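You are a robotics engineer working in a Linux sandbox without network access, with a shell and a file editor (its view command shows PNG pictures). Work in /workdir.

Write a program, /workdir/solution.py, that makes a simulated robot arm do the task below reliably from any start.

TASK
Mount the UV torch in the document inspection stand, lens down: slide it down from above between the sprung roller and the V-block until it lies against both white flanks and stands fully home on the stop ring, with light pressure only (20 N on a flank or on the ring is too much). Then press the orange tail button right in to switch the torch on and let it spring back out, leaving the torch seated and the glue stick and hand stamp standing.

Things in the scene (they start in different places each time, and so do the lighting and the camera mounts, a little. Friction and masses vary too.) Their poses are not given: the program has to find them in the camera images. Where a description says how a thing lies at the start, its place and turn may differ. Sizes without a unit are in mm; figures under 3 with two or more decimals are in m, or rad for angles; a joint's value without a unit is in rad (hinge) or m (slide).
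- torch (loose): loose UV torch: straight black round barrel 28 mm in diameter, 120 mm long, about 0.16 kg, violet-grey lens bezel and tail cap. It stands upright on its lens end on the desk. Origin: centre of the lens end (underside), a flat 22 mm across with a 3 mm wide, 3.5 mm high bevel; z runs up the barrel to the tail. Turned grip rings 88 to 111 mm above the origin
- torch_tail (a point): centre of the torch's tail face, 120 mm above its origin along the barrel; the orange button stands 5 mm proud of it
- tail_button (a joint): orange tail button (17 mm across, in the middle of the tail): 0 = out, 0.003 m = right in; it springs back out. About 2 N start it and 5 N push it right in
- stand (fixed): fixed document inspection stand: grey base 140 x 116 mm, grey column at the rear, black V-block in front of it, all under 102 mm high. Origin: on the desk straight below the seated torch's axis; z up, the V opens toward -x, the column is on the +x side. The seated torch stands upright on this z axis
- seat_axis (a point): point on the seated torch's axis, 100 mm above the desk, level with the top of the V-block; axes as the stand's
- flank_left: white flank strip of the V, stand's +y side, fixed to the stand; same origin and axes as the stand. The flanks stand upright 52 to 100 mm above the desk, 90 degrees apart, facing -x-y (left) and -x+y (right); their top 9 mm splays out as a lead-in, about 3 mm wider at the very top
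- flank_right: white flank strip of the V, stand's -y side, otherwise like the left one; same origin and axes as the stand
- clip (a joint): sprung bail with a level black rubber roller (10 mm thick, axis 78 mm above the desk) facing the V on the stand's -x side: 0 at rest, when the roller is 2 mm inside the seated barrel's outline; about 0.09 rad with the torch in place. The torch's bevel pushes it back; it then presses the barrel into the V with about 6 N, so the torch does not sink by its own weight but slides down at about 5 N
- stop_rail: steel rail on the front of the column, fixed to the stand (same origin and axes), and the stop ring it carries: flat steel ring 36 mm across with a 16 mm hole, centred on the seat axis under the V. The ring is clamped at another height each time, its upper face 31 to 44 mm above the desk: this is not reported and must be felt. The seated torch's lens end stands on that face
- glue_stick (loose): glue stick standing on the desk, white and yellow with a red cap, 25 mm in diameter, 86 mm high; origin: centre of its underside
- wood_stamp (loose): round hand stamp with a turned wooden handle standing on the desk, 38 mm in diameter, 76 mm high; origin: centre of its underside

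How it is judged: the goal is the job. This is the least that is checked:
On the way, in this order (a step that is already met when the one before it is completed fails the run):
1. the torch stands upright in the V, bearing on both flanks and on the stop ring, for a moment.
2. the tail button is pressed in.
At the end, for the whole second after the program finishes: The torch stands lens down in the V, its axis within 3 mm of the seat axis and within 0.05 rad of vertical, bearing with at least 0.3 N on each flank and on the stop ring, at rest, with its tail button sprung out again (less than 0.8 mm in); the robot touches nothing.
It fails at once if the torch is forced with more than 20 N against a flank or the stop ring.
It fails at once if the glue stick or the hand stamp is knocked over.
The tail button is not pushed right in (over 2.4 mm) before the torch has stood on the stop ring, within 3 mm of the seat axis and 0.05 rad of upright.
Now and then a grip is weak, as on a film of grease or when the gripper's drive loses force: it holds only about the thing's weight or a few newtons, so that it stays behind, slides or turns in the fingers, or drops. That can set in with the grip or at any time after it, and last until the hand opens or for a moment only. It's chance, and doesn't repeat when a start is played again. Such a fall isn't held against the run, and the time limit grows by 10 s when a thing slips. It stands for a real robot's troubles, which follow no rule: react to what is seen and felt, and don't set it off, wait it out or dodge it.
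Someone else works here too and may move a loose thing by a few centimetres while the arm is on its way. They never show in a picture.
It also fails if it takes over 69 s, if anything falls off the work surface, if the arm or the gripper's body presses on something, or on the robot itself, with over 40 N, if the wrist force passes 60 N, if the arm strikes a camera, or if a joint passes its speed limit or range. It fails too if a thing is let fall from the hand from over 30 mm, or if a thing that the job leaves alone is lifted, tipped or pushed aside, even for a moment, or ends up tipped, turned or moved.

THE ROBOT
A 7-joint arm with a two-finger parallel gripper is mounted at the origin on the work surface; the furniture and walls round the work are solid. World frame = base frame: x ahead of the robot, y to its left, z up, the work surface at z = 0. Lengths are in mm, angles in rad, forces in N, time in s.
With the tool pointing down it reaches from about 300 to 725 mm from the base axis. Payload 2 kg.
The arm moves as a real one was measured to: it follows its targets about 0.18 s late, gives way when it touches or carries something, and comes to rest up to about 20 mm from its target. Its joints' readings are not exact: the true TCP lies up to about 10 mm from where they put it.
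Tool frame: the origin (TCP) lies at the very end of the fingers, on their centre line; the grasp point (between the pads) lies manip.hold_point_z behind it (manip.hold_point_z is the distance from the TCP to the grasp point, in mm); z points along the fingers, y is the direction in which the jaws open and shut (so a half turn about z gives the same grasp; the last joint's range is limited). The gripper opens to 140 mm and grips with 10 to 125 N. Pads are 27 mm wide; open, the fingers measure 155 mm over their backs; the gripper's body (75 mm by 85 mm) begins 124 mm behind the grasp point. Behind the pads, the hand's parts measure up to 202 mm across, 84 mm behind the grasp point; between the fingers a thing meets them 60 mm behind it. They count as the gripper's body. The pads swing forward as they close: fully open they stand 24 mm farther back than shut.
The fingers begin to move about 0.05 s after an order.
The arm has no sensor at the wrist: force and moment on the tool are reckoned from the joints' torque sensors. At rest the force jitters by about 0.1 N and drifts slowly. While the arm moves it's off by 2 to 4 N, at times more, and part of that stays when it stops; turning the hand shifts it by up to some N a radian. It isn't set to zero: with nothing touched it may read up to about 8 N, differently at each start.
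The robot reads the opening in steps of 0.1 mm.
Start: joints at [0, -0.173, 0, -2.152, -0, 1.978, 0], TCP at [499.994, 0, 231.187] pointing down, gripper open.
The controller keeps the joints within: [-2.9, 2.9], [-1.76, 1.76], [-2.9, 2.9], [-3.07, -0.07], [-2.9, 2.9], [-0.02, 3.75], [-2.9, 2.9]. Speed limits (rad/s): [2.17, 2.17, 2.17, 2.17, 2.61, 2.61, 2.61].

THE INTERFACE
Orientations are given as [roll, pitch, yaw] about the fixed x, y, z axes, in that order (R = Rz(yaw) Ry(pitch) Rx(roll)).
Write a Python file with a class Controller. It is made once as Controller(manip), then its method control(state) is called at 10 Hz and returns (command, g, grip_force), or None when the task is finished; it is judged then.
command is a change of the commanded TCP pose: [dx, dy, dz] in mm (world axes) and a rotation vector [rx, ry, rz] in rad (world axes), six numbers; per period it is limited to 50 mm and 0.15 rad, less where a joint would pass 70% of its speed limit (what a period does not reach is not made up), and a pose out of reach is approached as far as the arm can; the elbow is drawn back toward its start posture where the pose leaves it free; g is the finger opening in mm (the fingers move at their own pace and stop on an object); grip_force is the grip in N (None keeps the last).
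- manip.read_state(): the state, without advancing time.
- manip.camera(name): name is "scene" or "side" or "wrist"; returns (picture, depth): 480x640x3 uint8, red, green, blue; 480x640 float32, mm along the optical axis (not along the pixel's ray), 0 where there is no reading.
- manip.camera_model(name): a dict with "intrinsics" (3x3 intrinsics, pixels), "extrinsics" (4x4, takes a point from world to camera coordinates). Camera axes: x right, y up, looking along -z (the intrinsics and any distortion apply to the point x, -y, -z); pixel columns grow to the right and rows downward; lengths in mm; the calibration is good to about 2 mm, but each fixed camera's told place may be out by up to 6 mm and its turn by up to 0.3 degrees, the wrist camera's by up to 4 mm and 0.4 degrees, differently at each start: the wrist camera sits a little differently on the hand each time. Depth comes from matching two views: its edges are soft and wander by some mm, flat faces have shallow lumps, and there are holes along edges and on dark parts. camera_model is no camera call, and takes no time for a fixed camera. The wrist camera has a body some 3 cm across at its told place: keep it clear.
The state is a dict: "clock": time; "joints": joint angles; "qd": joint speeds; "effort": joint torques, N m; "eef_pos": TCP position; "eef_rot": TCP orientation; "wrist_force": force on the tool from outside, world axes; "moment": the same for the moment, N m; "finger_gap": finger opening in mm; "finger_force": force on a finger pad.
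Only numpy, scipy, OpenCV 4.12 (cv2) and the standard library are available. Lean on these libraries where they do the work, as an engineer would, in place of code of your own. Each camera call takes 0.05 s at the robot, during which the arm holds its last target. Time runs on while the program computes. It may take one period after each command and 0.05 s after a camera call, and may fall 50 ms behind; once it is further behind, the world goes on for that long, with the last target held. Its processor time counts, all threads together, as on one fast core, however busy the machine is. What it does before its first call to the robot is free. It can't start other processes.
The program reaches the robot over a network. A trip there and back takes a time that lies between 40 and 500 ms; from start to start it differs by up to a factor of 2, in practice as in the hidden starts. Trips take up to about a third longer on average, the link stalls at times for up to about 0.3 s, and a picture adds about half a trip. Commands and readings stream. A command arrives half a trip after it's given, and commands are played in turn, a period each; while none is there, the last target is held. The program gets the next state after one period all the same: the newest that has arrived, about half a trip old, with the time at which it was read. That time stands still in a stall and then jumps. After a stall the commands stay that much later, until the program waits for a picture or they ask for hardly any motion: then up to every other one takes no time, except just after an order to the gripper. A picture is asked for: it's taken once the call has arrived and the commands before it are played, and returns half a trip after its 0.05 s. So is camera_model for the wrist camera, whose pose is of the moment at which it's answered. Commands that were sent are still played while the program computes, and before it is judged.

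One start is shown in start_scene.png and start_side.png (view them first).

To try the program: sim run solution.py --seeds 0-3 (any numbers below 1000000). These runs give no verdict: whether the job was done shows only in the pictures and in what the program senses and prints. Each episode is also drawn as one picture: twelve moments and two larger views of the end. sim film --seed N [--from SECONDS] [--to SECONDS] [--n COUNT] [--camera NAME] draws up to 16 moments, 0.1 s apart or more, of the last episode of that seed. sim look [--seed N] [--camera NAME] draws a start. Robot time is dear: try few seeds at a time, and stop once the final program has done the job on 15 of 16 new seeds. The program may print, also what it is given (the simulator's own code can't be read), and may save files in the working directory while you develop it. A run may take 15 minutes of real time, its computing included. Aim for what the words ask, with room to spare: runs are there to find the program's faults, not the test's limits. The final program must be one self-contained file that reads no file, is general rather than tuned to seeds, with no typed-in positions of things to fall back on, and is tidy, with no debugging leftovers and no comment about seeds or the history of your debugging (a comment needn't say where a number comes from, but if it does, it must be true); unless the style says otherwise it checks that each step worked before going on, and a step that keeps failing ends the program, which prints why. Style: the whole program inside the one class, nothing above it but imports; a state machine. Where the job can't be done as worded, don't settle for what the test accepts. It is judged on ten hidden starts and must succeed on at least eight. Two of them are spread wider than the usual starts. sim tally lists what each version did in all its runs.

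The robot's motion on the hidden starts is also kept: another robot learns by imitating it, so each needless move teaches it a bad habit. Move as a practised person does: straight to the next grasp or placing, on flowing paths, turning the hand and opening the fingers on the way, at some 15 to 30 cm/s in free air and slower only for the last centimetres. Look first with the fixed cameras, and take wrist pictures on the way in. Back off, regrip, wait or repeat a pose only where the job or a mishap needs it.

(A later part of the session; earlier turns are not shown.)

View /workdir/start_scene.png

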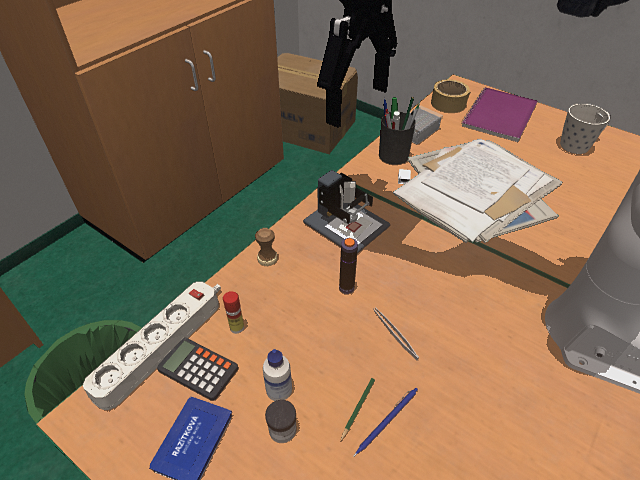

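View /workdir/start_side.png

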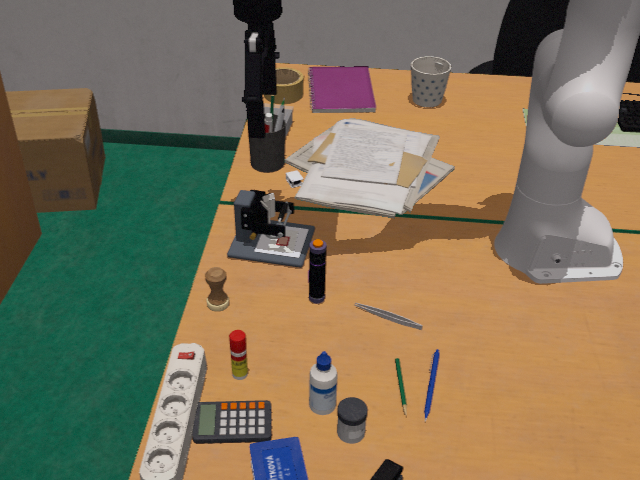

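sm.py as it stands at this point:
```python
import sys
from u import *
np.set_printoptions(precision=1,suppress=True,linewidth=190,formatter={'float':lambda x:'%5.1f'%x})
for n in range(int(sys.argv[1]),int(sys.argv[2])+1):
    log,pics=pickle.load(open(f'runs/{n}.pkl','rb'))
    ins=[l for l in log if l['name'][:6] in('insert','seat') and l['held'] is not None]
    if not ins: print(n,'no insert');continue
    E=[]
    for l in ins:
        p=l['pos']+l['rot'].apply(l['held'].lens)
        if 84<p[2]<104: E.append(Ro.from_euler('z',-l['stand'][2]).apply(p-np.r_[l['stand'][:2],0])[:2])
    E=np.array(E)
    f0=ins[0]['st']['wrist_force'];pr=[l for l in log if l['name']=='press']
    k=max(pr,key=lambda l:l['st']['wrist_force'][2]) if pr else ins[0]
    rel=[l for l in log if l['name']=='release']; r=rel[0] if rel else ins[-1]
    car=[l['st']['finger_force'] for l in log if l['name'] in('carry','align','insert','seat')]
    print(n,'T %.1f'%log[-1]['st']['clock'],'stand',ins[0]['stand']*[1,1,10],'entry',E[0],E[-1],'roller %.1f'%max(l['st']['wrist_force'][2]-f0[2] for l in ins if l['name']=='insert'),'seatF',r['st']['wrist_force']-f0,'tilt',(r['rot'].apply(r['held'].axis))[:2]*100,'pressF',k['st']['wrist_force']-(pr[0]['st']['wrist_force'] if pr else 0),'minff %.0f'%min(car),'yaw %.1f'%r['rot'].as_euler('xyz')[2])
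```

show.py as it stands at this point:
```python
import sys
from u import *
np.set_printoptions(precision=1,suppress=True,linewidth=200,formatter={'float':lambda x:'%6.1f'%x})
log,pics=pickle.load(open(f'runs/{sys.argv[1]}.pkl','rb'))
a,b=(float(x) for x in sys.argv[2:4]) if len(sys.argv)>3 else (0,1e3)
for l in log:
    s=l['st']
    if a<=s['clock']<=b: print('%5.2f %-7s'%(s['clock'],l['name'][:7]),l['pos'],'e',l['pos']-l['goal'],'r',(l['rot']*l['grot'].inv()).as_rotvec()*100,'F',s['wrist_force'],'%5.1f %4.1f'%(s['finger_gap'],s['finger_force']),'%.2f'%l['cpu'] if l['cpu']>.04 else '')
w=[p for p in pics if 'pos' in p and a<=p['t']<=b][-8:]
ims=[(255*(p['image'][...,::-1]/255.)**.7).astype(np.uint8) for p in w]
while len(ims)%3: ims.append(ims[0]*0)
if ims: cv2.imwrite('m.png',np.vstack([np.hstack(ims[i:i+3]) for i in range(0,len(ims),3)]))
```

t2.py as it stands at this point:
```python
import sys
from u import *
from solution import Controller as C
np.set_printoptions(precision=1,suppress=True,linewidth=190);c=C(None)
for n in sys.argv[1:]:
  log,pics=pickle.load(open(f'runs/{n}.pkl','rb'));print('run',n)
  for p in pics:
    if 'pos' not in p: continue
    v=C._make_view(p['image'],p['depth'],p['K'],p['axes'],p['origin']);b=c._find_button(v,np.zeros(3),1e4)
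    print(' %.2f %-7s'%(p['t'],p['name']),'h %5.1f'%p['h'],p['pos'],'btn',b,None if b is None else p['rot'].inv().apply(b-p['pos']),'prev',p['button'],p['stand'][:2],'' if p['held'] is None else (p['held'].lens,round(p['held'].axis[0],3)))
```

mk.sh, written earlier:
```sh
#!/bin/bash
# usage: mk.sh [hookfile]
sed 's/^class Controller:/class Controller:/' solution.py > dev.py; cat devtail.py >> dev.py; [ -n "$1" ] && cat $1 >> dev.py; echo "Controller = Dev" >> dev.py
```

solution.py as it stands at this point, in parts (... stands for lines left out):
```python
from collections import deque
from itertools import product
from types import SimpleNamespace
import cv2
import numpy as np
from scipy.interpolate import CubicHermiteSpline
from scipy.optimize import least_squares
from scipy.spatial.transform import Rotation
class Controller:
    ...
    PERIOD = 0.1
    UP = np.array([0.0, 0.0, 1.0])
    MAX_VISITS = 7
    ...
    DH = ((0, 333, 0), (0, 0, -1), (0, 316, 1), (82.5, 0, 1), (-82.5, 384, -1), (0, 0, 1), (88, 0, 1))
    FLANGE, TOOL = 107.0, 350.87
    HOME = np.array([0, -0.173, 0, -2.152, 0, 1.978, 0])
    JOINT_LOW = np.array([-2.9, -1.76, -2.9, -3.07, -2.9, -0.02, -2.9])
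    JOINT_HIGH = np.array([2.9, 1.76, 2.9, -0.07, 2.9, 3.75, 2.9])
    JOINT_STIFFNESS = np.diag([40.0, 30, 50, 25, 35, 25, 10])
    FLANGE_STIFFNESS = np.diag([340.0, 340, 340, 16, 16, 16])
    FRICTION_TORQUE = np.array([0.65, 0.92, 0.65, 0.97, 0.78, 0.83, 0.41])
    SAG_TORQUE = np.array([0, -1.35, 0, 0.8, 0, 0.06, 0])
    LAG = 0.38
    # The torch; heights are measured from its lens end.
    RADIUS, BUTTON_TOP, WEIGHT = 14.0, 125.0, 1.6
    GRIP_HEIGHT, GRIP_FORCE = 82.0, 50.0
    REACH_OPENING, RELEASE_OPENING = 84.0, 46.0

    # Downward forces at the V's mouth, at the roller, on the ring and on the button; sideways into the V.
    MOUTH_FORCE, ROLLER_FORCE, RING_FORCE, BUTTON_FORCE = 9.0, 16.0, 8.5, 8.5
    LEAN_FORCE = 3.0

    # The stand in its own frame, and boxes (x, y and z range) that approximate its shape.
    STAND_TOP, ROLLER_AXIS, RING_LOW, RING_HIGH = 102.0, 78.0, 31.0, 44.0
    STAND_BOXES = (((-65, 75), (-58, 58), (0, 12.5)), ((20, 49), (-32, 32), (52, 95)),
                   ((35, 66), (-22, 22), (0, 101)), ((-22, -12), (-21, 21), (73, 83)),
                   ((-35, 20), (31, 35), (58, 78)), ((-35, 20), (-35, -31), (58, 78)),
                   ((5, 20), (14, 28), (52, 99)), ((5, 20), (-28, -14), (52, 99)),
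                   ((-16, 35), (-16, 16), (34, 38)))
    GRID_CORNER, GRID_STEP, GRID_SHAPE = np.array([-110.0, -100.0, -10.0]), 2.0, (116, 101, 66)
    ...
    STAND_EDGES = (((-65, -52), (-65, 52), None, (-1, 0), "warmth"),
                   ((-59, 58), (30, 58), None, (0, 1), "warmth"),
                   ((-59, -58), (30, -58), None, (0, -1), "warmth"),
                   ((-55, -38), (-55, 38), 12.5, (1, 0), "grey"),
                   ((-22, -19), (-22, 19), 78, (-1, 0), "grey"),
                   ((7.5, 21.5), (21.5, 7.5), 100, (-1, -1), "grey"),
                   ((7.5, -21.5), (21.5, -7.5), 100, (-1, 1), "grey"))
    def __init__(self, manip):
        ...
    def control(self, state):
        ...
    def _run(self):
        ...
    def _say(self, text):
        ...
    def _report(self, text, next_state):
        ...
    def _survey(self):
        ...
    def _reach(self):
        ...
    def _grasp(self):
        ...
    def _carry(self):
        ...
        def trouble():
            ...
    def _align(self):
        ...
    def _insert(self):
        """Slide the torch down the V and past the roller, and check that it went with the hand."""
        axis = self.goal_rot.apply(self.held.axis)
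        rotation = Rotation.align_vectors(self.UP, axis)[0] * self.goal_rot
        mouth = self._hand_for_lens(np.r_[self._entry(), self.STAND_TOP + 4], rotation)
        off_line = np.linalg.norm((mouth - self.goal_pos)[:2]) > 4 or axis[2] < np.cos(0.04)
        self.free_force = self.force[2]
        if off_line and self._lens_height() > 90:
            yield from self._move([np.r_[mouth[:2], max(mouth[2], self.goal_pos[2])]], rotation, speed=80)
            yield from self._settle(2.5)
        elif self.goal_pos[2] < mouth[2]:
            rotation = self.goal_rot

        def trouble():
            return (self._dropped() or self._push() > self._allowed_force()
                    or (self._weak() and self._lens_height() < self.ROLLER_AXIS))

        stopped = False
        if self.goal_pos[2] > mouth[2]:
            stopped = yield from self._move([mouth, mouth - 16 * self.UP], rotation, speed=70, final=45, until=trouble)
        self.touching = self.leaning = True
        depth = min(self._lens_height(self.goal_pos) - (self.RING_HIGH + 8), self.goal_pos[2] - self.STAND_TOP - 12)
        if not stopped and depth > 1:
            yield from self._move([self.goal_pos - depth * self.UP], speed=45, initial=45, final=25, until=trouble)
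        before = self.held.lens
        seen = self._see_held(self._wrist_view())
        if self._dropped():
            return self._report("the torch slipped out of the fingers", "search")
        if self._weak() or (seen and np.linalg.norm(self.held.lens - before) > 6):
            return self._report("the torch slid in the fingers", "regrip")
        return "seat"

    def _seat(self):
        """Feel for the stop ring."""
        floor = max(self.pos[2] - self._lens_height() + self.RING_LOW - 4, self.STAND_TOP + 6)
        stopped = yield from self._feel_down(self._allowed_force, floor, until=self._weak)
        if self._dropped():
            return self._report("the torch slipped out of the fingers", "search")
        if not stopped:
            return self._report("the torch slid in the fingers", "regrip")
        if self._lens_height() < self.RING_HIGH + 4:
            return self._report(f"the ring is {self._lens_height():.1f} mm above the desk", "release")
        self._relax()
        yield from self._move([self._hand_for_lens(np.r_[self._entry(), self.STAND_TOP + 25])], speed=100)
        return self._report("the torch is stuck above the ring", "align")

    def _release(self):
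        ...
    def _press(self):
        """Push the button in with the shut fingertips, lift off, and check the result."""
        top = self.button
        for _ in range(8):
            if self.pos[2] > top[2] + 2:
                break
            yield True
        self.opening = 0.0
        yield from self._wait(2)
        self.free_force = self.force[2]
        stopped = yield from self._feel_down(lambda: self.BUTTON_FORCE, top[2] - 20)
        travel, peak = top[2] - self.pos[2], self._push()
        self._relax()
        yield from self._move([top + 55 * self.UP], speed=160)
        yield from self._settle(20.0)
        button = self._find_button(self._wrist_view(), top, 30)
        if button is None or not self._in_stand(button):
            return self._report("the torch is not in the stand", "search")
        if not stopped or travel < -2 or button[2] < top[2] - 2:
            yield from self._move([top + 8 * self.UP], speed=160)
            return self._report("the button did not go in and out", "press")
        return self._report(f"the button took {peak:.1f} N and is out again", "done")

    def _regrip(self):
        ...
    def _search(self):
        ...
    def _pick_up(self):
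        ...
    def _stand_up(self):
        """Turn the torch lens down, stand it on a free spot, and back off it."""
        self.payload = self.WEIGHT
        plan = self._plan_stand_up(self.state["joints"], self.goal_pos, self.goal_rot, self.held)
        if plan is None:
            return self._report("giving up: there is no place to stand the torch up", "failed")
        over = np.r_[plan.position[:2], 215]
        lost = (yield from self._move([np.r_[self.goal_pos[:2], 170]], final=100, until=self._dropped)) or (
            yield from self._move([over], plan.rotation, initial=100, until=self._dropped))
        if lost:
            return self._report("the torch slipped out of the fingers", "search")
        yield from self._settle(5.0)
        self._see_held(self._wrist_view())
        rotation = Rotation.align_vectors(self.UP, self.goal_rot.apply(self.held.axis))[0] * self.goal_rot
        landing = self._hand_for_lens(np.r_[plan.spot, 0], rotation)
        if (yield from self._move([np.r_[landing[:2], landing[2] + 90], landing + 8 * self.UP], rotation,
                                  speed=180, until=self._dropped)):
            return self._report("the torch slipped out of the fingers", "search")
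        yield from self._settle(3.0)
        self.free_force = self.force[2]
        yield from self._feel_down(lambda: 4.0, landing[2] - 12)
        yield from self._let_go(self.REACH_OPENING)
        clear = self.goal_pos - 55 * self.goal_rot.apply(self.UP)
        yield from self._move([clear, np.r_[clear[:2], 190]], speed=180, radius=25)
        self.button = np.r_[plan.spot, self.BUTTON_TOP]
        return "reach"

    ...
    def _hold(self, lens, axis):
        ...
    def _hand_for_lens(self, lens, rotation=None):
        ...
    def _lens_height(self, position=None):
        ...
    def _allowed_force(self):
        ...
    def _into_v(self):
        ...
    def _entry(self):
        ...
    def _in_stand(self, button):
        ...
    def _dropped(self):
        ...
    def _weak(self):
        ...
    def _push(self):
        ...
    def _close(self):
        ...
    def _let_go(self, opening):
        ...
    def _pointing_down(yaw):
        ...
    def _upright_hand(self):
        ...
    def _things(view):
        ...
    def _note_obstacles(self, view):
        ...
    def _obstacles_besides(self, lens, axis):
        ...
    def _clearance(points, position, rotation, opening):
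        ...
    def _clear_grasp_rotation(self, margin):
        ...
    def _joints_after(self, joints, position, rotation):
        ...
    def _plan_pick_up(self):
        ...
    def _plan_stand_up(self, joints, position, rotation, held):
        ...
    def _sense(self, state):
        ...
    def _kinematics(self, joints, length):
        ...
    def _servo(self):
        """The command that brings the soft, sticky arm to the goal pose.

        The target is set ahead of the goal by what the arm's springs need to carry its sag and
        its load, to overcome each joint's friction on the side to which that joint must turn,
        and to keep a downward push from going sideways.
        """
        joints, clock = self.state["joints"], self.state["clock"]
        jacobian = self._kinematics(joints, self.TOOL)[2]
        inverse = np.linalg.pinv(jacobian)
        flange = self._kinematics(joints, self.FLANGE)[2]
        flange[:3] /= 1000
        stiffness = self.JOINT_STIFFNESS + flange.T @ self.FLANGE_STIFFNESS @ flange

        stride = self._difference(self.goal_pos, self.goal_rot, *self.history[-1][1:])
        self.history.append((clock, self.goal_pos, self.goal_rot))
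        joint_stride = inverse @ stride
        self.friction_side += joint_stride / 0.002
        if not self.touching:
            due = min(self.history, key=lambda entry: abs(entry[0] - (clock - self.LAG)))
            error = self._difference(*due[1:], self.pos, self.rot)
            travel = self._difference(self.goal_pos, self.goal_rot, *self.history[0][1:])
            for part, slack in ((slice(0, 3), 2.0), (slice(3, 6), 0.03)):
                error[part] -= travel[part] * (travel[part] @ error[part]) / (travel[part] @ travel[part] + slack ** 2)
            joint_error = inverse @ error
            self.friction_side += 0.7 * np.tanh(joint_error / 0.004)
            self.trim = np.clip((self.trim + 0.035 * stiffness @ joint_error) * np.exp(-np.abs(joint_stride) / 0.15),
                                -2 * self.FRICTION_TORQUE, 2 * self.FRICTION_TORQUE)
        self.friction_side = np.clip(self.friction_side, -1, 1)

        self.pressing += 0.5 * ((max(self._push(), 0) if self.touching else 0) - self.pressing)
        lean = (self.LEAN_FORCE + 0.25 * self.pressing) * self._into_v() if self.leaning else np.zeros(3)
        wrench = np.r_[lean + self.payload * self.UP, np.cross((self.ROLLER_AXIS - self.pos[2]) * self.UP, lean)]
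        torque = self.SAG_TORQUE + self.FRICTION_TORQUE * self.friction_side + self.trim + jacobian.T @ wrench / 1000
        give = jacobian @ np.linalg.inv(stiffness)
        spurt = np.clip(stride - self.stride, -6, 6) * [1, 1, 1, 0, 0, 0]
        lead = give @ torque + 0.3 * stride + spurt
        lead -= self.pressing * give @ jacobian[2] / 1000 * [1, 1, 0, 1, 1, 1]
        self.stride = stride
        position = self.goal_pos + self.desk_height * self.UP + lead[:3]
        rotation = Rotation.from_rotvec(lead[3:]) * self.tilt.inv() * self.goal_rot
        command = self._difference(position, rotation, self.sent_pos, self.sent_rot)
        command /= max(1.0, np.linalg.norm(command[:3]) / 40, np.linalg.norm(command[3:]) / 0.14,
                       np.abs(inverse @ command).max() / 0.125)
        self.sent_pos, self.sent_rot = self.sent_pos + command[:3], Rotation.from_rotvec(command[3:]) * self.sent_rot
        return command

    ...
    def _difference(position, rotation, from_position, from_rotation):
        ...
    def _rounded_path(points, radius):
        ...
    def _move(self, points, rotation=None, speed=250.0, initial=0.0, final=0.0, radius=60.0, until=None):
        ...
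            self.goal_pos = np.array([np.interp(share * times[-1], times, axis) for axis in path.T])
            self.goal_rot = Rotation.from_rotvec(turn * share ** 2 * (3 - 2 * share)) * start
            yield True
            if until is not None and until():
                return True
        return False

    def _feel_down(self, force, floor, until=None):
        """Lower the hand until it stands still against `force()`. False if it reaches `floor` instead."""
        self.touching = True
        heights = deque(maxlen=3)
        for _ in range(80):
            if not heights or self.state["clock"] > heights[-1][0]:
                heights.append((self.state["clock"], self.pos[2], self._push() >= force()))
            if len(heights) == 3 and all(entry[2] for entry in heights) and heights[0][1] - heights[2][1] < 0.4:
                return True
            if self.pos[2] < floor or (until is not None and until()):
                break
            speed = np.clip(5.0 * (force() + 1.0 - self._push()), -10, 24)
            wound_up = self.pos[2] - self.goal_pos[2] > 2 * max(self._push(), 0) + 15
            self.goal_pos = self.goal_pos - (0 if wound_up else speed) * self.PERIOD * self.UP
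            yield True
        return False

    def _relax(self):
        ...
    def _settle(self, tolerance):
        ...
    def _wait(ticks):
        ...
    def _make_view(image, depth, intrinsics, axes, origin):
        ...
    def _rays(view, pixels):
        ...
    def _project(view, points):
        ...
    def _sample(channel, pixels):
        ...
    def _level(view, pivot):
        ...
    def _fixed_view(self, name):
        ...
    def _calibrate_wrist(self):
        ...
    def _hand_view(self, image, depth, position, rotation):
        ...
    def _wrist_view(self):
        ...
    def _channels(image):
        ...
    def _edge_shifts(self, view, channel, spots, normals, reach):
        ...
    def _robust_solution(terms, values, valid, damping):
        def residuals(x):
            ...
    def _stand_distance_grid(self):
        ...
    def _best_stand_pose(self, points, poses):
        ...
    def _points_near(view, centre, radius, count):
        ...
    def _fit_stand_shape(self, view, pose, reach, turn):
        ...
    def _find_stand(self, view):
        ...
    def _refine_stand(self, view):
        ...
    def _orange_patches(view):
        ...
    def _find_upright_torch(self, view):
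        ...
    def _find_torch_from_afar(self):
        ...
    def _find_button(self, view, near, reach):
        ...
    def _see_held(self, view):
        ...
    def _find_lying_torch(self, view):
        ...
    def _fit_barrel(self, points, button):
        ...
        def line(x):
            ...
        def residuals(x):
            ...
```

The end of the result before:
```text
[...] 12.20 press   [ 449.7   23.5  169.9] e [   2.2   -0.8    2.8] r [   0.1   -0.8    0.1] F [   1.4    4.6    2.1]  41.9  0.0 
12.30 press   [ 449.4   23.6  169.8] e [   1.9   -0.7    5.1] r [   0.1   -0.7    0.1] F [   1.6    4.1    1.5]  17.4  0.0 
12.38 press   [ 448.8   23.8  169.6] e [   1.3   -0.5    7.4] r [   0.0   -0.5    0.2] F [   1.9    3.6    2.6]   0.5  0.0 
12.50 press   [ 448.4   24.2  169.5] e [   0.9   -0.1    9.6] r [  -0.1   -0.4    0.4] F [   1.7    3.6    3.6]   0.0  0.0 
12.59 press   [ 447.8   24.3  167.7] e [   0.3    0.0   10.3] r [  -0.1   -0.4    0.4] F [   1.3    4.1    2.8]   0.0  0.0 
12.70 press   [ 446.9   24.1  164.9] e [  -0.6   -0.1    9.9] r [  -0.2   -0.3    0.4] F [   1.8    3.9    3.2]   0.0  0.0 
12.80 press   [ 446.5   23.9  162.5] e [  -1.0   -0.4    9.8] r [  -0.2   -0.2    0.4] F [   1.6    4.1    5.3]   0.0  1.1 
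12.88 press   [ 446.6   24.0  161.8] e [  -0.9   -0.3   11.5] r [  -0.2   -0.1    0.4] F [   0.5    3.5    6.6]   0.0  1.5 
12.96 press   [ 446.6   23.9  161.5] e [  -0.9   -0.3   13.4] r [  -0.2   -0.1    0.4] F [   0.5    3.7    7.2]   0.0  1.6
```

```bash
cd /workdir; python3 - <<'E'
s=open('solution.py').read()
def rep(a,b,n=1):
    global s
    assert s.count(a)==n,(a,s.count(a)); s=s.replace(a,b)
rep("LEAN_FORCE = 3.0","LEAN_FORCE = 1.5")
rep("0.25 * self.pressing","0.15 * self.pressing")
rep("[mouth, mouth - 16 * self.UP], rotation, speed=70","[mouth, mouth - 21 * self.UP], rotation, speed=70")
rep("def _feel_down(self, force, floor, until=None):","def _feel_down(self, force, floor, top_speed, until=None):")
rep("-10, 24)","-10, top_speed)")
rep("self._feel_down(self._allowed_force, floor,","self._feel_down(self._allowed_force, floor, 16,")
rep("top[2] - 20)","top[2] - 20, 22)")
rep("landing[2] - 12)","landing[2] - 12, 22)")
rep("for _ in range(80):","for _ in range(100):")
rep("self._lens_height(self.goal_pos) - (self.RING_HIGH + 8)","self._lens_height(self.goal_pos) - (self.RING_HIGH + 4)")
open('solution.py','w').write(s)
E
./mk.sh; sim run dev.py --seeds 15,17,10,19 | grep -v -E "s  (survey|reach|grasp|carry|align|insert|seat|release|press)$|printed|drawn"; python3 sm.py 25 28; for i in 25 26 27 28; do python3 show.py $i | grep -E "insert|seat" | awk '{print}' | cut -c1-14,29-36,60-67,104-128 | tail -n 32 > c$i.txt; done; paste c2[5-8].txt; rm c2?.txt
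```

```text
seed 15: ran (14.92 s, 0.07 s of it while the program computed)
  peaks (forces smoothed over 0.04 s; joint_speed as a share of its limit): {'wrist_N': 8.08, 'joint_speed': 0.22}
     10.0 s  the ring is 40.3 mm above the desk
     13.6 s  the button took 9.7 N and is out again
     13.6 s  done
    saved 27
seed 17: ran (15.85 s, 0.13 s of it while the program computed)
  peaks (forces smoothed over 0.04 s; joint_speed as a share of its limit): {'wrist_N': 10.02, 'joint_speed': 0.22}
     10.6 s  the ring is 33.5 mm above the desk
     14.5 s  the button took 9.7 N and is out again
     14.5 s  done
    saved 26
seed 10: ran (16.22 s, 0.07 s of it while the program computed)
  peaks (forces smoothed over 0.04 s; joint_speed as a share of its limit): {'wrist_N': 8.73, 'joint_speed': 0.22}
     11.0 s  the ring is 36.9 mm above the desk
     14.9 s  the button took 9.9 N and is out again
     14.9 s  done
    saved 25
seed 19: ran (17.04 s, 0.09 s of it while the program computed)
  peaks (forces smoothed over 0.04 s; joint_speed as a share of its limit): {'wrist_N': 8.72, 'joint_speed': 0.36}
     11.8 s  the ring is 34.6 mm above the desk
     15.7 s  the button took 9.6 N and is out again
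     15.7 s  done
    saved 28
4 run
25 T 14.9 stand [447.5  24.3  -4.4] entry [  2.1  -0.6] [  1.2   1.0] roller 7.6 seatF [ -3.9   4.5   9.2] tilt [ -0.4   0.6] pressF [ -1.9   1.8   9.3] minff 49 yaw -0.0
26 T 14.5 stand [480.3 -23.8  -1.1] entry [  1.5   0.7] [ -0.5  -0.7] roller 8.3 seatF [ -4.1   0.3   9.1] tilt [  0.5  -0.4] pressF [ -2.9   0.9   9.9] minff 49 yaw -0.0
27 T 13.6 stand [465.5  21.5  -0.5] entry [  1.3   1.7] [  1.3   1.7] roller 8.7 seatF [ -1.4   2.9   9.1] tilt [ -0.0   0.6] pressF [ -1.3  -0.0  10.0] minff 49 yaw -0.0
28 T 15.7 stand [502.4  41.9  -0.8] entry [ -0.3   4.2] [  0.2   2.8] roller 5.8 seatF [ -3.4   2.4   9.1] tilt [  0.2   0.3] pressF [ -0.8   0.5   9.6] minff 49 yaw 0.6
 7.60 insert    201.5]3] r [      0.9]  26.0 48.8 	 7.16 insert    193.3]3] r [     -2.3]  26.0 48.8 	 6.49 insert    189.9]2] r [     -0.2]  26.2 49.0 	 8.37 insert    183.4]3] r [      0.9]  26.0 48.9 
 7.72 insert    193.4]8] r [      1.5]  26.0 48.8 	 7.25 insert    187.2]0] r [     -2.0]  26.0 48.8 	 6.57 insert    184.5]5] r [     -0.2]  26.2 49.0 	 8.47 insert    176.2]7] r [      0.5]  26.0 48.9 
 7.82 insert    186.6]7] r [      0.1]  26.0 48.8 	 7.36 insert    179.9]3] r [     -2.7]  26.0 48.8 	 6.57 insert    184.5]2] r [     -0.2]  26.2 49.0 	 8.57 insert    169.7]0] r [      1.0]  26.0 48.9 
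 7.92 insert    179.7]4] r [      1.9]  26.0 48.8 	 7.46 insert    173.2]3] r [      0.1]  26.0 49.0 	 6.57 insert    184.5]9] r [     -0.2]  26.2 49.0 	 8.67 insert    165.2]1] r [      1.6]  26.0 48.9 
 7.99 insert    174.6]9] r [      3.9]  26.0 49.2 	 7.56 insert    168.1]9] r [     -1.3]  26.0 48.8 	 6.89 insert    164.2]2] r [      0.8]  26.2 49.1 	 8.78 insert    160.6]2] r [      0.6]  26.0 49.1 
 8.12 insert    169.0]0] r [      2.5]  26.0 49.0 	 7.65 insert    164.5]9] r [      0.1]  26.0 48.8 	 6.99 insert    163.2]8] r [      1.5]  26.2 49.1 	 8.87 insert    158.1]4] r [      6.3]  26.0 49.6 
 8.21 insert    165.9]6] r [      2.9]  26.0 49.1 	 7.77 insert    160.2]3] r [      6.0]  26.0 49.4 	 7.08 insert    163.1]5] r [      1.8]  26.2 49.0 	 8.97 insert    157.6]5] r [      6.6]  26.0 49.5 
 8.31 insert    161.0]4] r [      4.5]  26.0 49.1 	 7.84 insert    159.8]6] r [      4.0]  26.0 49.2 	 7.20 insert    161.2]2] r [      6.6]  26.2 49.6 	 9.07 insert    155.5]7] r [      4.6]  26.0 49.3 
 8.42 insert    156.8]9] r [      8.3]  26.0 49.7 	 7.97 insert    157.7]8] r [      5.3]  26.0 49.2 	 7.29 insert    160.6]9] r [      8.1]  26.2 49.7 	 9.38 seat      138.5]3] r [      2.2]  26.0 49.3 
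 8.51 insert    155.4]8] r [      6.8]  26.0 49.4 	 8.29 seat      140.0]7] r [      0.1]  26.0 49.0 	 7.72 seat      139.2]1] r [      2.1]  26.2 49.3 	 9.47 seat      134.5]0] r [      2.5]  26.0 49.2 
 8.85 seat      140.7]7] r [      4.4]  26.0 49.3 	 8.40 seat      135.9]2] r [      0.3]  26.0 49.0 	 7.84 seat      134.8]3] r [      2.8]  26.2 49.3 	 9.57 seat      132.9]0] r [      3.2]  26.0 49.2 
 8.95 seat      137.5]1] r [      4.7]  26.0 49.3 	 8.47 seat      134.7]6] r [      0.9]  26.0 49.0 	 7.94 seat      133.2]3] r [      2.3]  26.2 49.3 	 9.67 seat      132.8]4] r [      3.3]  26.0 49.1 
 9.03 seat      136.3]5] r [      5.1]  26.0 49.3 	 8.58 seat      134.4]9] r [      0.2]  26.0 48.9 	 8.05 seat      133.0]7] r [      2.6]  26.2 49.2 	 9.78 seat      132.2]5] r [      4.0]  26.0 49.1 
 9.14 seat      136.1]8] r [      4.6]  26.0 49.2 	 8.68 seat      134.2]3] r [      1.5]  26.0 49.0 	 8.14 seat      132.5]8] r [      3.3]  26.2 49.3 	 9.88 seat      130.9]7] r [      4.5]  26.0 49.2 
 9.23 seat      136.0]4] r [      5.4]  26.0 49.3 	 8.79 seat      132.8]4] r [      0.7]  26.0 49.0 	 8.25 seat      131.2]1] r [      4.0]  26.2 49.3 	 9.97 seat      129.4]9] r [      4.1]  26.0 49.2 
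 9.35 seat      134.9]8] r [      3.9]  26.0 49.3 	 8.90 seat      131.0]3] r [      0.2]  26.0 49.0 	 8.34 seat      129.9]4] r [      3.3]  26.2 49.3 	10.06 seat      128.0]0] r [      3.0]  26.0 49.2 
 9.44 seat      133.3]9] r [      4.4]  26.0 49.3 	 8.99 seat      129.5]4] r [     -0.3]  26.0 49.0 	 8.43 seat      128.5]6] r [      3.2]  26.2 49.3 	10.17 seat      126.3]9] r [      2.8]  26.0 49.2 
 9.54 seat      131.4]6] r [      3.2]  26.0 49.3 	 9.08 seat      128.1]6] r [      0.5]  26.0 49.0 	 8.54 seat      126.8]5] r [      3.4]  26.2 49.3 	10.28 seat      124.6]9] r [      2.7]  26.0 49.2 
 9.62 seat      129.9]6] r [      3.2]  26.0 49.4 	 9.20 seat      126.2]3] r [      0.9]  26.0 49.0 	 8.64 seat      125.3]6] r [      3.2]  26.2 49.3 	10.36 seat      123.2]1] r [      2.8]  26.0 49.2 
 9.73 seat      127.9]3] r [      4.4]  26.0 49.4 	 9.30 seat      124.5]2] r [      1.4]  26.0 49.0 	 8.74 seat      123.6]5] r [      2.8]  26.2 49.3 	10.47 seat      121.2]7] r [      3.2]  26.0 49.2 
 9.85 seat      125.9]9] r [      5.1]  26.0 49.4 	 9.39 seat      123.0]2] r [      0.9]  26.0 49.0 	 8.84 seat      122.0]5] r [      3.3]  26.2 49.3 	10.56 seat      119.8]8] r [      3.1]  26.0 49.2 
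 9.94 seat      124.3]9] r [      5.1]  26.0 49.4 	 9.48 seat      121.5]3] r [      0.3]  26.0 49.0 	 8.95 seat      121.0]5] r [      8.8]  26.2 49.8 	10.67 seat      117.9]6] r [      3.2]  26.0 49.2 
10.04 seat      122.6]8] r [      4.9]  26.0 49.3 	 9.59 seat      119.8]3] r [     -0.0]  26.0 48.9 	 9.04 seat      121.0]0] r [      7.8]  26.2 49.7 	10.78 seat      116.5]8] r [      6.2]  26.0 49.7 
10.15 seat      121.0]7] r [      4.6]  26.0 49.3 	 9.68 seat      118.4]5] r [     -0.8]  26.0 48.9 	 9.14 seat      121.0]6] r [      7.6]  26.2 49.7 	10.88 seat      116.5]4] r [      6.9]  26.0 49.7 
10.25 seat      119.6]0] r [      4.6]  26.0 49.3 	 9.79 seat      116.8]5] r [     -1.2]  26.0 49.0 	 9.18 seat      121.0]3] r [      7.5]  26.2 49.6 	10.97 seat      116.5]0] r [      6.8]  26.0 49.7 
10.35 seat      118.6]6] r [      8.8]  26.0 49.8 	 9.90 seat      115.5]5] r [      4.7]  26.0 49.4 	 9.18 seat      121.0]0] r [      7.5]  26.2 49.6 	11.07 seat      116.5]4] r [      7.3]  26.0 49.6 
10.44 seat      118.6]1] r [      9.2]  26.0 49.7 	10.00 seat      115.5]5] r [      5.2]  26.0 49.5 	 9.44 seat      121.0]7] r [      7.4]  26.2 49.6 	11.17 seat      116.5]7] r [      7.8]  26.0 49.6 
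10.54 seat      118.6]7] r [      8.9]  26.0 49.7 	10.07 seat      115.5]4] r [      5.2]  26.0 49.4 	 9.55 seat      121.0]4] r [      7.5]  26.2 49.6 	11.28 seat      116.5]7] r [      8.4]  26.0 49.7 
10.65 seat      118.6]4] r [      8.8]  26.0 49.7 	10.19 seat      115.5]1] r [      5.8]  26.0 49.5 	 9.64 seat      121.0]9] r [      7.7]  26.2 49.7 	11.37 seat      116.4]4] r [      8.9]  26.0 49.7 
10.74 seat      118.6]9] r [      9.0]  26.0 49.7 	10.29 seat      115.5]6] r [      6.1]  26.0 49.5 	 9.74 seat      120.9]5] r [      7.8]  26.2 49.7 	11.47 seat      116.4]9] r [      9.3]  26.0 49.8 
10.83 seat      118.6]2] r [      9.4]  26.0 49.7 	10.37 seat      115.5]9] r [      6.5]  26.0 49.6 	 9.85 seat      120.9]9] r [      8.0]  26.2 49.7 	11.57 seat      116.4]3] r [      9.6]  26.0 49.8 
10.95 seat      118.6]4] r [      9.8]  26.0 49.7 	10.50 seat      115.5]2] r [      6.6]  26.0 49.6 	 9.94 seat      120.9]2] r [      8.1]  26.2 49.7 	11.68 seat      116.4]6] r [      9.8]  26.0 49.8
```

```bash
cd /workdir; python3 show.py 28 0 9; python3 t2.py 28
```

View /workdir/m.png

```text
 0.63 reach   [ 499.8   -0.0  227.0] e [  -0.0   -3.1    0.3] r [   1.4    1.5    0.0] F [  -1.7   -3.5    4.0] 140.0  0.0 0.15
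 0.74 reach   [ 499.8   -0.0  227.0] e [  -0.0  -12.2    1.1] r [   1.4    1.5    0.0] F [  -1.6   -3.6    4.0] 140.0  0.0 
 0.84 reach   [ 499.8    0.1  227.0] e [  -0.0  -27.4    2.4] r [   1.4    1.5    0.0] F [  -1.3   -3.7    3.7] 125.9  0.0 
 0.93 reach   [ 500.9    2.2  226.5] e [   1.1  -46.7    3.9] r [   1.3    1.1    0.1] F [  -1.5   -4.4    3.1] 103.1  0.0 
 1.03 reach   [ 501.8   11.1  225.2] e [   1.9  -62.9    4.8] r [   1.1    0.5    0.1] F [  -0.7   -5.2    3.0]  84.2  0.0 
 1.14 reach   [ 501.2   27.3  224.0] e [   1.3  -71.9    5.8] r [   0.8    0.1    0.2] F [  -2.3   -4.7    2.8]  84.0  0.0 
 1.24 reach   [ 500.5   47.1  223.1] e [   0.6  -77.2    7.2] r [   0.5   -0.2    0.3] F [  -1.2   -5.2    2.0]  84.0  0.0 
 1.33 reach   [ 499.2   68.2  222.6] e [  -0.8  -81.4    8.9] r [   0.2   -0.6    0.4] F [  -1.4   -2.0    3.0]  84.0  0.0 
 1.43 reach   [ 497.6   91.8  220.7] e [  -2.4  -82.9    9.3] r [  -0.1   -1.0    0.6] F [  -1.3   -2.1    4.1]  84.0  0.0 
 1.54 reach   [ 496.4  116.5  217.6] e [  -3.7  -83.4    8.4] r [  -0.2   -1.1    0.7] F [  -1.5   -2.8    2.3]  84.0  0.0 
 1.64 reach   [ 497.0  139.3  216.0] e [  -3.0  -85.8    9.1] r [  -0.1   -1.1    0.6] F [  -0.6   -3.6    3.0]  84.0  0.0 
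 1.73 reach   [ 497.8  161.2  214.5] e [  -2.3  -89.0    9.8] r [   0.1   -1.1    0.5] F [  -0.3   -4.5    2.3]  84.0  0.0 
 1.84 reach   [ 497.7  188.6  212.2] e [  -2.4  -82.8    9.6] r [   0.5   -0.9    0.5] F [  -0.3   -3.7    2.4]  84.0  0.0 
 1.94 reach   [ 496.9  214.0  209.8] e [  -3.2  -74.2   11.3] r [   0.9   -0.7    0.4] F [  -1.7   -1.4    3.5]  84.0  0.0 
 2.04 reach   [ 497.1  237.5  207.6] e [  -3.0  -64.7   16.0] r [   0.8   -0.8    0.5] F [  -0.6   -3.3    2.5]  84.0  0.0 
 2.13 reach   [ 498.3  256.7  205.4] e [  -1.9  -55.9   23.2] r [   0.1   -1.2    0.7] F [  -2.0   -1.6    3.0]  84.0  0.0 
 2.23 reach   [ 498.9  274.5  201.9] e [  -1.3  -45.2   31.6] r [  -0.3   -1.4    0.8] F [  -0.7   -2.1    4.1]  84.0  0.0 
 2.33 reach   [ 498.7  288.9  196.4] e [  -1.5  -34.7   40.3] r [  -0.6   -1.1    0.8] F [  -1.1   -3.2    4.2]  84.0  0.0 
 2.44 reach   [ 499.2  302.5  187.6] e [  -0.9  -22.0   44.6] r [  -0.6   -1.0    0.8] F [  -1.9   -3.1    3.7]  84.0  0.0 
 2.88 grasp   [ 499.9  324.0  141.2] e [   0.1   -0.9   -1.8] r [  -1.9    0.7   -1.2] F [  -1.3   -3.2    4.1]  84.0  0.0 
 2.98 grasp   [ 500.8  323.4  137.5] e [   1.2   -1.8   -5.5] r [  -1.9    0.7   -6.9] F [  -0.6   -2.7    4.3]  84.0  0.0 
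 3.08 grasp   [ 500.9  323.0  136.7] e [   1.9   -2.9   -6.3] r [  -2.0    0.6  -14.9] F [  -0.6   -2.6    3.7]  84.0  0.0 
 3.18 grasp   [ 502.4  323.8  138.0] e [   4.2   -3.1   -5.0] r [  -1.7    0.1  -23.2] F [  -0.7   -2.2    2.5]  84.0  0.0 
 3.28 grasp   [ 503.9  324.1  140.6] e [   6.8   -4.0   -2.4] r [  -1.2   -0.5  -28.9] F [  -0.7   -0.6    1.5]  84.0  0.0 
 3.38 grasp   [ 503.9  323.9  142.1] e [   7.6   -5.2   -0.9] r [  -0.8   -0.7  -31.7] F [  -2.2   -2.2    2.0]  84.0  0.0 
 3.48 grasp   [ 502.6  324.5  142.5] e [   6.9   -5.3   -0.5] r [  -0.5   -0.6  -31.4] F [  -1.0   -3.2    3.6]  84.0  0.0 
 3.58 grasp   [ 500.4  326.5  142.5] e [   5.0   -3.6   -0.5] r [  -0.1   -0.2  -28.0] F [   0.1   -1.8    1.9]  84.0  0.0 
 3.67 grasp   [ 498.4  328.6  142.3] e [   3.3   -1.8   -0.7] r [   0.3    0.2  -21.6] F [  -1.7   -2.5    1.8]  84.0  0.0 
 3.78 grasp   [ 497.0  330.2  142.1] e [   1.8   -0.2    3.1] r [   0.6    0.4  -12.4] F [  -1.5   -1.8    3.0]  84.0  0.0 
 3.88 grasp   [ 496.5  330.7  142.1] e [   1.3    0.3   13.8] r [   0.7    0.5   -6.2] F [  -1.2   -1.9    2.7]  84.0  0.0 
 3.98 grasp   [ 496.2  330.8  142.0] e [   1.1    0.3   30.1] r [   0.6    0.4   -1.9] F [  -2.0   -1.6    2.4]  84.0  0.0 
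 4.08 grasp   [ 496.2  331.2  140.2] e [   1.1    0.8   44.6] r [   0.6    0.1   -1.2] F [  -1.7   -2.6    3.9]  84.0  0.0 
 4.17 grasp   [ 496.3  331.4  135.0] e [   1.2    1.0   49.6] r [   0.6   -0.3   -0.8] F [  -1.7   -1.7    5.6]  84.0  0.0 
 4.28 grasp   [ 496.0  331.9  120.0] e [   0.8    1.4   38.0] r [   0.4   -0.8   -0.1] F [  -2.5   -1.7    4.4]  84.0  0.0 
 4.35 grasp   [ 495.4  331.8  108.8] e [   0.3    1.3   26.9] r [   0.3   -0.7    0.2] F [  -2.1   -2.4    3.5]  84.0  0.0 
 4.67 grasp   [ 494.7  329.3   81.3] e [  -0.4   -1.2   -0.6] r [  -0.2    0.1    0.2] F [  -0.5   -2.0    2.2]  84.0  0.0 
 4.78 grasp   [ 494.9  329.0   81.3] e [  -0.3   -1.4   -0.7] r [  -0.2    0.1    0.2] F [  -1.1   -2.1    2.9]  84.0  0.0 
 4.88 grasp   [ 494.8  329.1   81.3] e [  -0.3   -1.3   -0.7] r [  -0.3    0.1    0.3] F [  -1.2   -2.6    3.2]  70.0  0.0 
 4.97 grasp   [ 494.8  329.1   81.2] e [  -0.3   -1.4   -0.7] r [  -0.3    0.0    0.3] F [  -1.0   -2.5    3.0]  49.2  0.0 
 5.08 carry   [ 495.1  329.3   81.4] e [   0.0   -1.1   -3.6] r [  -0.3   -0.1    0.3] F [  -1.7   -1.9    2.0]  26.0 48.9 
 5.17 carry   [ 495.6  329.8   81.4] e [   0.4   -0.7  -12.7] r [  -0.3   -0.3    0.4] F [  -0.8   -2.2    4.6]  26.0 49.2 
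 5.28 carry   [ 495.6  330.0   81.5] e [   0.5   -0.5  -27.7] r [  -0.4   -0.3    0.4] F [  -0.7   -2.2    2.3]  26.0 49.1 
 5.38 carry   [ 495.8  331.0   82.7] e [   0.6    0.6  -47.7] r [  -0.1   -0.2    0.1] F [  -1.2   -2.2   -0.1]  26.0 48.9 
 5.48 carry   [ 495.8  331.7   88.9] e [   0.7    1.3  -66.5] r [  -0.1    0.3   -0.3] F [  -1.3   -3.2   -1.5]  26.0 48.9 
 5.58 carry   [ 496.5  332.2  100.2] e [   1.3    1.8  -76.4] r [  -0.1    0.6   -0.2] F [  -1.1   -2.6   -0.2]  26.0 49.0 
 5.68 carry   [ 497.6  332.3  118.9] e [   2.4    3.7  -74.0] r [   0.0    0.8   -0.1] F [  -1.1   -2.5   -1.5]  26.0 49.0 
 5.78 carry   [ 498.1  331.7  141.0] e [   2.8    8.8  -64.8] r [  -0.0    0.8   -0.1] F [  -1.8   -3.3    0.0]  26.0 49.0 
 5.88 carry   [ 498.5  331.7  162.5] e [   2.9   18.1  -52.5] r [   0.1    0.5   -0.1] F [  -2.7   -2.4   -0.1]  26.0 48.9 
 5.97 carry   [ 498.2  331.0  182.0] e [   2.2   31.1  -38.3] r [   0.3    0.1   -0.1] F [  -3.0   -2.8    0.3]  26.0 48.9 
 6.08 carry   [ 497.8  327.0  196.7] e [   1.2   44.3  -25.0] r [   0.3    0.0    0.0] F [  -2.2   -0.2    0.8]  26.0 48.9 
 6.18 carry   [ 498.1  317.5  208.3] e [   0.9   57.5  -13.4] r [   0.1   -0.0    0.1] F [  -1.0   -1.7   -0.3]  26.0 48.9 
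 6.28 carry   [ 499.1  306.4  215.3] e [   1.1   71.5   -6.4] r [  -0.1   -0.0    0.1] F [  -2.1   -1.3    0.4]  26.0 48.9 
 6.38 carry   [ 501.2  291.1  219.6] e [   2.5   81.3   -2.1] r [   0.1   -0.2    0.2] F [  -0.3   -1.5    2.1]  26.0 48.9 
 6.48 carry   [ 502.0  271.8  220.1] e [   2.6   87.1   -1.6] r [  -0.0    0.2    0.3] F [  -2.8   -0.2    1.1]  26.0 48.9 
 6.58 carry   [ 503.1  249.7  220.2] e [   2.9   90.1   -1.5] r [  -0.2    0.6    0.3] F [  -2.9   -1.7    0.5]  26.0 48.9 
 6.68 carry   [ 504.5  222.1  220.9] e [   3.6   87.6   -0.8] r [  -0.2    0.8    0.2] F [  -1.2   -1.3    0.2]  26.0 48.9 
 6.77 carry   [ 505.1  201.2  221.6] e [   3.5   91.7   -0.1] r [  -0.1    0.9    0.1] F [  -1.2   -1.8    1.0]  26.0 48.9 
 6.88 carry   [ 505.1  174.2  222.1] e [   2.8   89.7    0.4] r [   0.1    1.0    0.1] F [  -1.9   -0.3   -0.6]  26.0 48.9 
 6.97 carry   [ 504.9  149.6  222.3] e [   2.0   85.9    1.4] r [   0.4    1.0    0.0] F [  -0.6   -3.0    0.0]  26.0 48.9 
 7.07 carry   [ 505.1  126.8  222.3] e [   1.7   77.7    3.8] r [   0.7    0.8   -0.1] F [  -1.1   -2.6    1.0]  26.0 48.9 
 7.18 carry   [ 505.8   96.0  222.2] e [   2.2   54.4    7.8] r [   0.4    0.4   -0.0] F [  -1.7   -3.0    1.4]  26.0 48.9 
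 7.28 carry   [ 505.7   72.3  221.8] e [   2.1   31.8   10.1] r [   0.3    0.2   -0.1] F [  -0.5   -3.5    1.1]  26.0 48.9 
 7.38 align   [ 505.2   55.0  220.2] e [   1.5   14.5    8.5] r [   0.4    0.0   -0.2] F [  -1.8   -4.0    1.5]  26.0 48.9 
 7.67 insert  [ 502.3   40.9  211.7] e [  -1.2    0.3    3.0] r [   1.7   -0.2   -0.2] F [  -1.5   -3.3    0.9]  26.0 48.9 
 7.77 insert  [ 502.3   40.7  211.9] e [  -0.7    0.0   10.3] r [   1.8   -0.4   -0.2] F [  -1.4   -3.7    0.7]  26.0 48.9 
 7.86 insert  [ 502.4   40.6  212.5] e [  -0.2   -0.1   18.0] r [   2.0   -0.8   -0.2] F [  -1.6   -3.8    1.1]  26.0 48.9 
 7.97 insert  [ 502.4   39.9  211.0] e [   0.1   -0.9   23.5] r [   1.6   -1.3    0.3] F [  -2.2   -3.6    1.1]  26.0 48.9 
 8.06 insert  [ 502.0   40.6  205.7] e [  -0.1   -0.2   25.3] r [   1.2   -1.5    0.6] F [  -2.9   -3.1    1.6]  26.0 48.9 
 8.16 insert  [ 501.0   42.4  197.9] e [  -1.0    1.5   24.6] r [   0.8   -1.3    0.7] F [  -2.4   -1.6    0.0]  26.0 48.9 
 8.27 insert  [ 500.4   44.2  190.1] e [  -1.5    3.3   23.3] r [   0.5   -0.9    0.8] F [  -2.4   -2.7    0.3]  26.0 48.9 
 8.37 insert  [ 500.5   45.0  183.4] e [  -1.4    4.1   21.3] r [   0.2   -0.6    0.9] F [  -1.4   -2.6    0.9]  26.0 48.9 
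 8.47 insert  [ 500.8   44.9  176.2] e [  -1.1    4.0   18.7] r [   0.1   -0.3    0.8] F [  -1.1   -3.1    0.5]  26.0 48.9 
 8.57 insert  [ 501.2   43.8  169.7] e [  -0.8    2.9   17.0] r [  -0.1   -0.2    0.7] F [  -1.1   -2.1    1.0]  26.0 48.9 
 8.67 insert  [ 503.1   42.6  165.2] e [   1.2    1.6   17.1] r [  -0.1   -0.6    0.4] F [  -2.6   -2.9    1.6]  26.0 48.9 
 8.78 insert  [ 503.2   41.9  160.6] e [   1.3    1.0   17.2] r [  -0.2   -0.5    0.3] F [  -2.3   -0.7    0.6]  26.0 49.1 
 8.87 insert  [ 503.6   42.5  158.1] e [   1.7    1.6   19.4] r [  -0.2   -0.6    0.5] F [  -4.8   -1.3    6.3]  26.0 49.6 
 8.97 insert  [ 503.5   42.3  157.6] e [   1.6    1.4   23.5] r [  -0.2   -0.7    0.4] F [  -5.0    0.0    6.6]  26.0 49.5 
run 28
 0.63 survey  h   2.4 [499.8  -0.  227. ] btn None None prev [482.9 330.2 125. ] [485.8  46.5] 
 2.44 reach   h  11.1 [499.2 321.  146.7] btn [495.3 327.1 124.9] [-3.7 -6.7 21.6] prev [500.1 324.5 125. ] [503.   40.8] 
 4.48 grasp   h  -0.6 [494.5 329.8  82.9] btn [494.8 330.4 124.7] [  0.5  -0.3 -41.8] prev [495.1 330.4 124.9] [503.   40.8] 
 7.47 align   h  -0.0 [503.   41.3 213.2] btn [503.8  41.  256.4] [  1.    0.1 -43.3] prev [494.7 330.4 124.7] [503.   40.8] (array([ 0.4, -0. , 81.7]), np.float64(-0.001))
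 9.18 insert  h  -0.7 [502.9  42.3 143.5] btn [504.1  43.3 186.7] [  0.9   0.1 -43.2] prev [494.7 330.4 124.7] [502.4  41.9] (array([ 3.1,  0.1, 81.7]), np.float64(-0.017))
 12.88 release h  -1.2 [504.9  41.2 161.1] btn [503.   42.7 160. ] [-0.7 -2.4  1.1] prev [494.7 330.4 124.7] [502.4  41.9] (array([ 2.1,  0.1, 81.8]), np.float64(-0.009))
 15.30 press   h  -0.3 [503.8  45.1 213.8] btn [500.7  41.3 160.3] [-4.1  1.3 53.5] prev [503.   42.6 160. ] [502.4  41.9] (array([ 2.1,  0.1, 81.8]), np.float64(-0.009))
```

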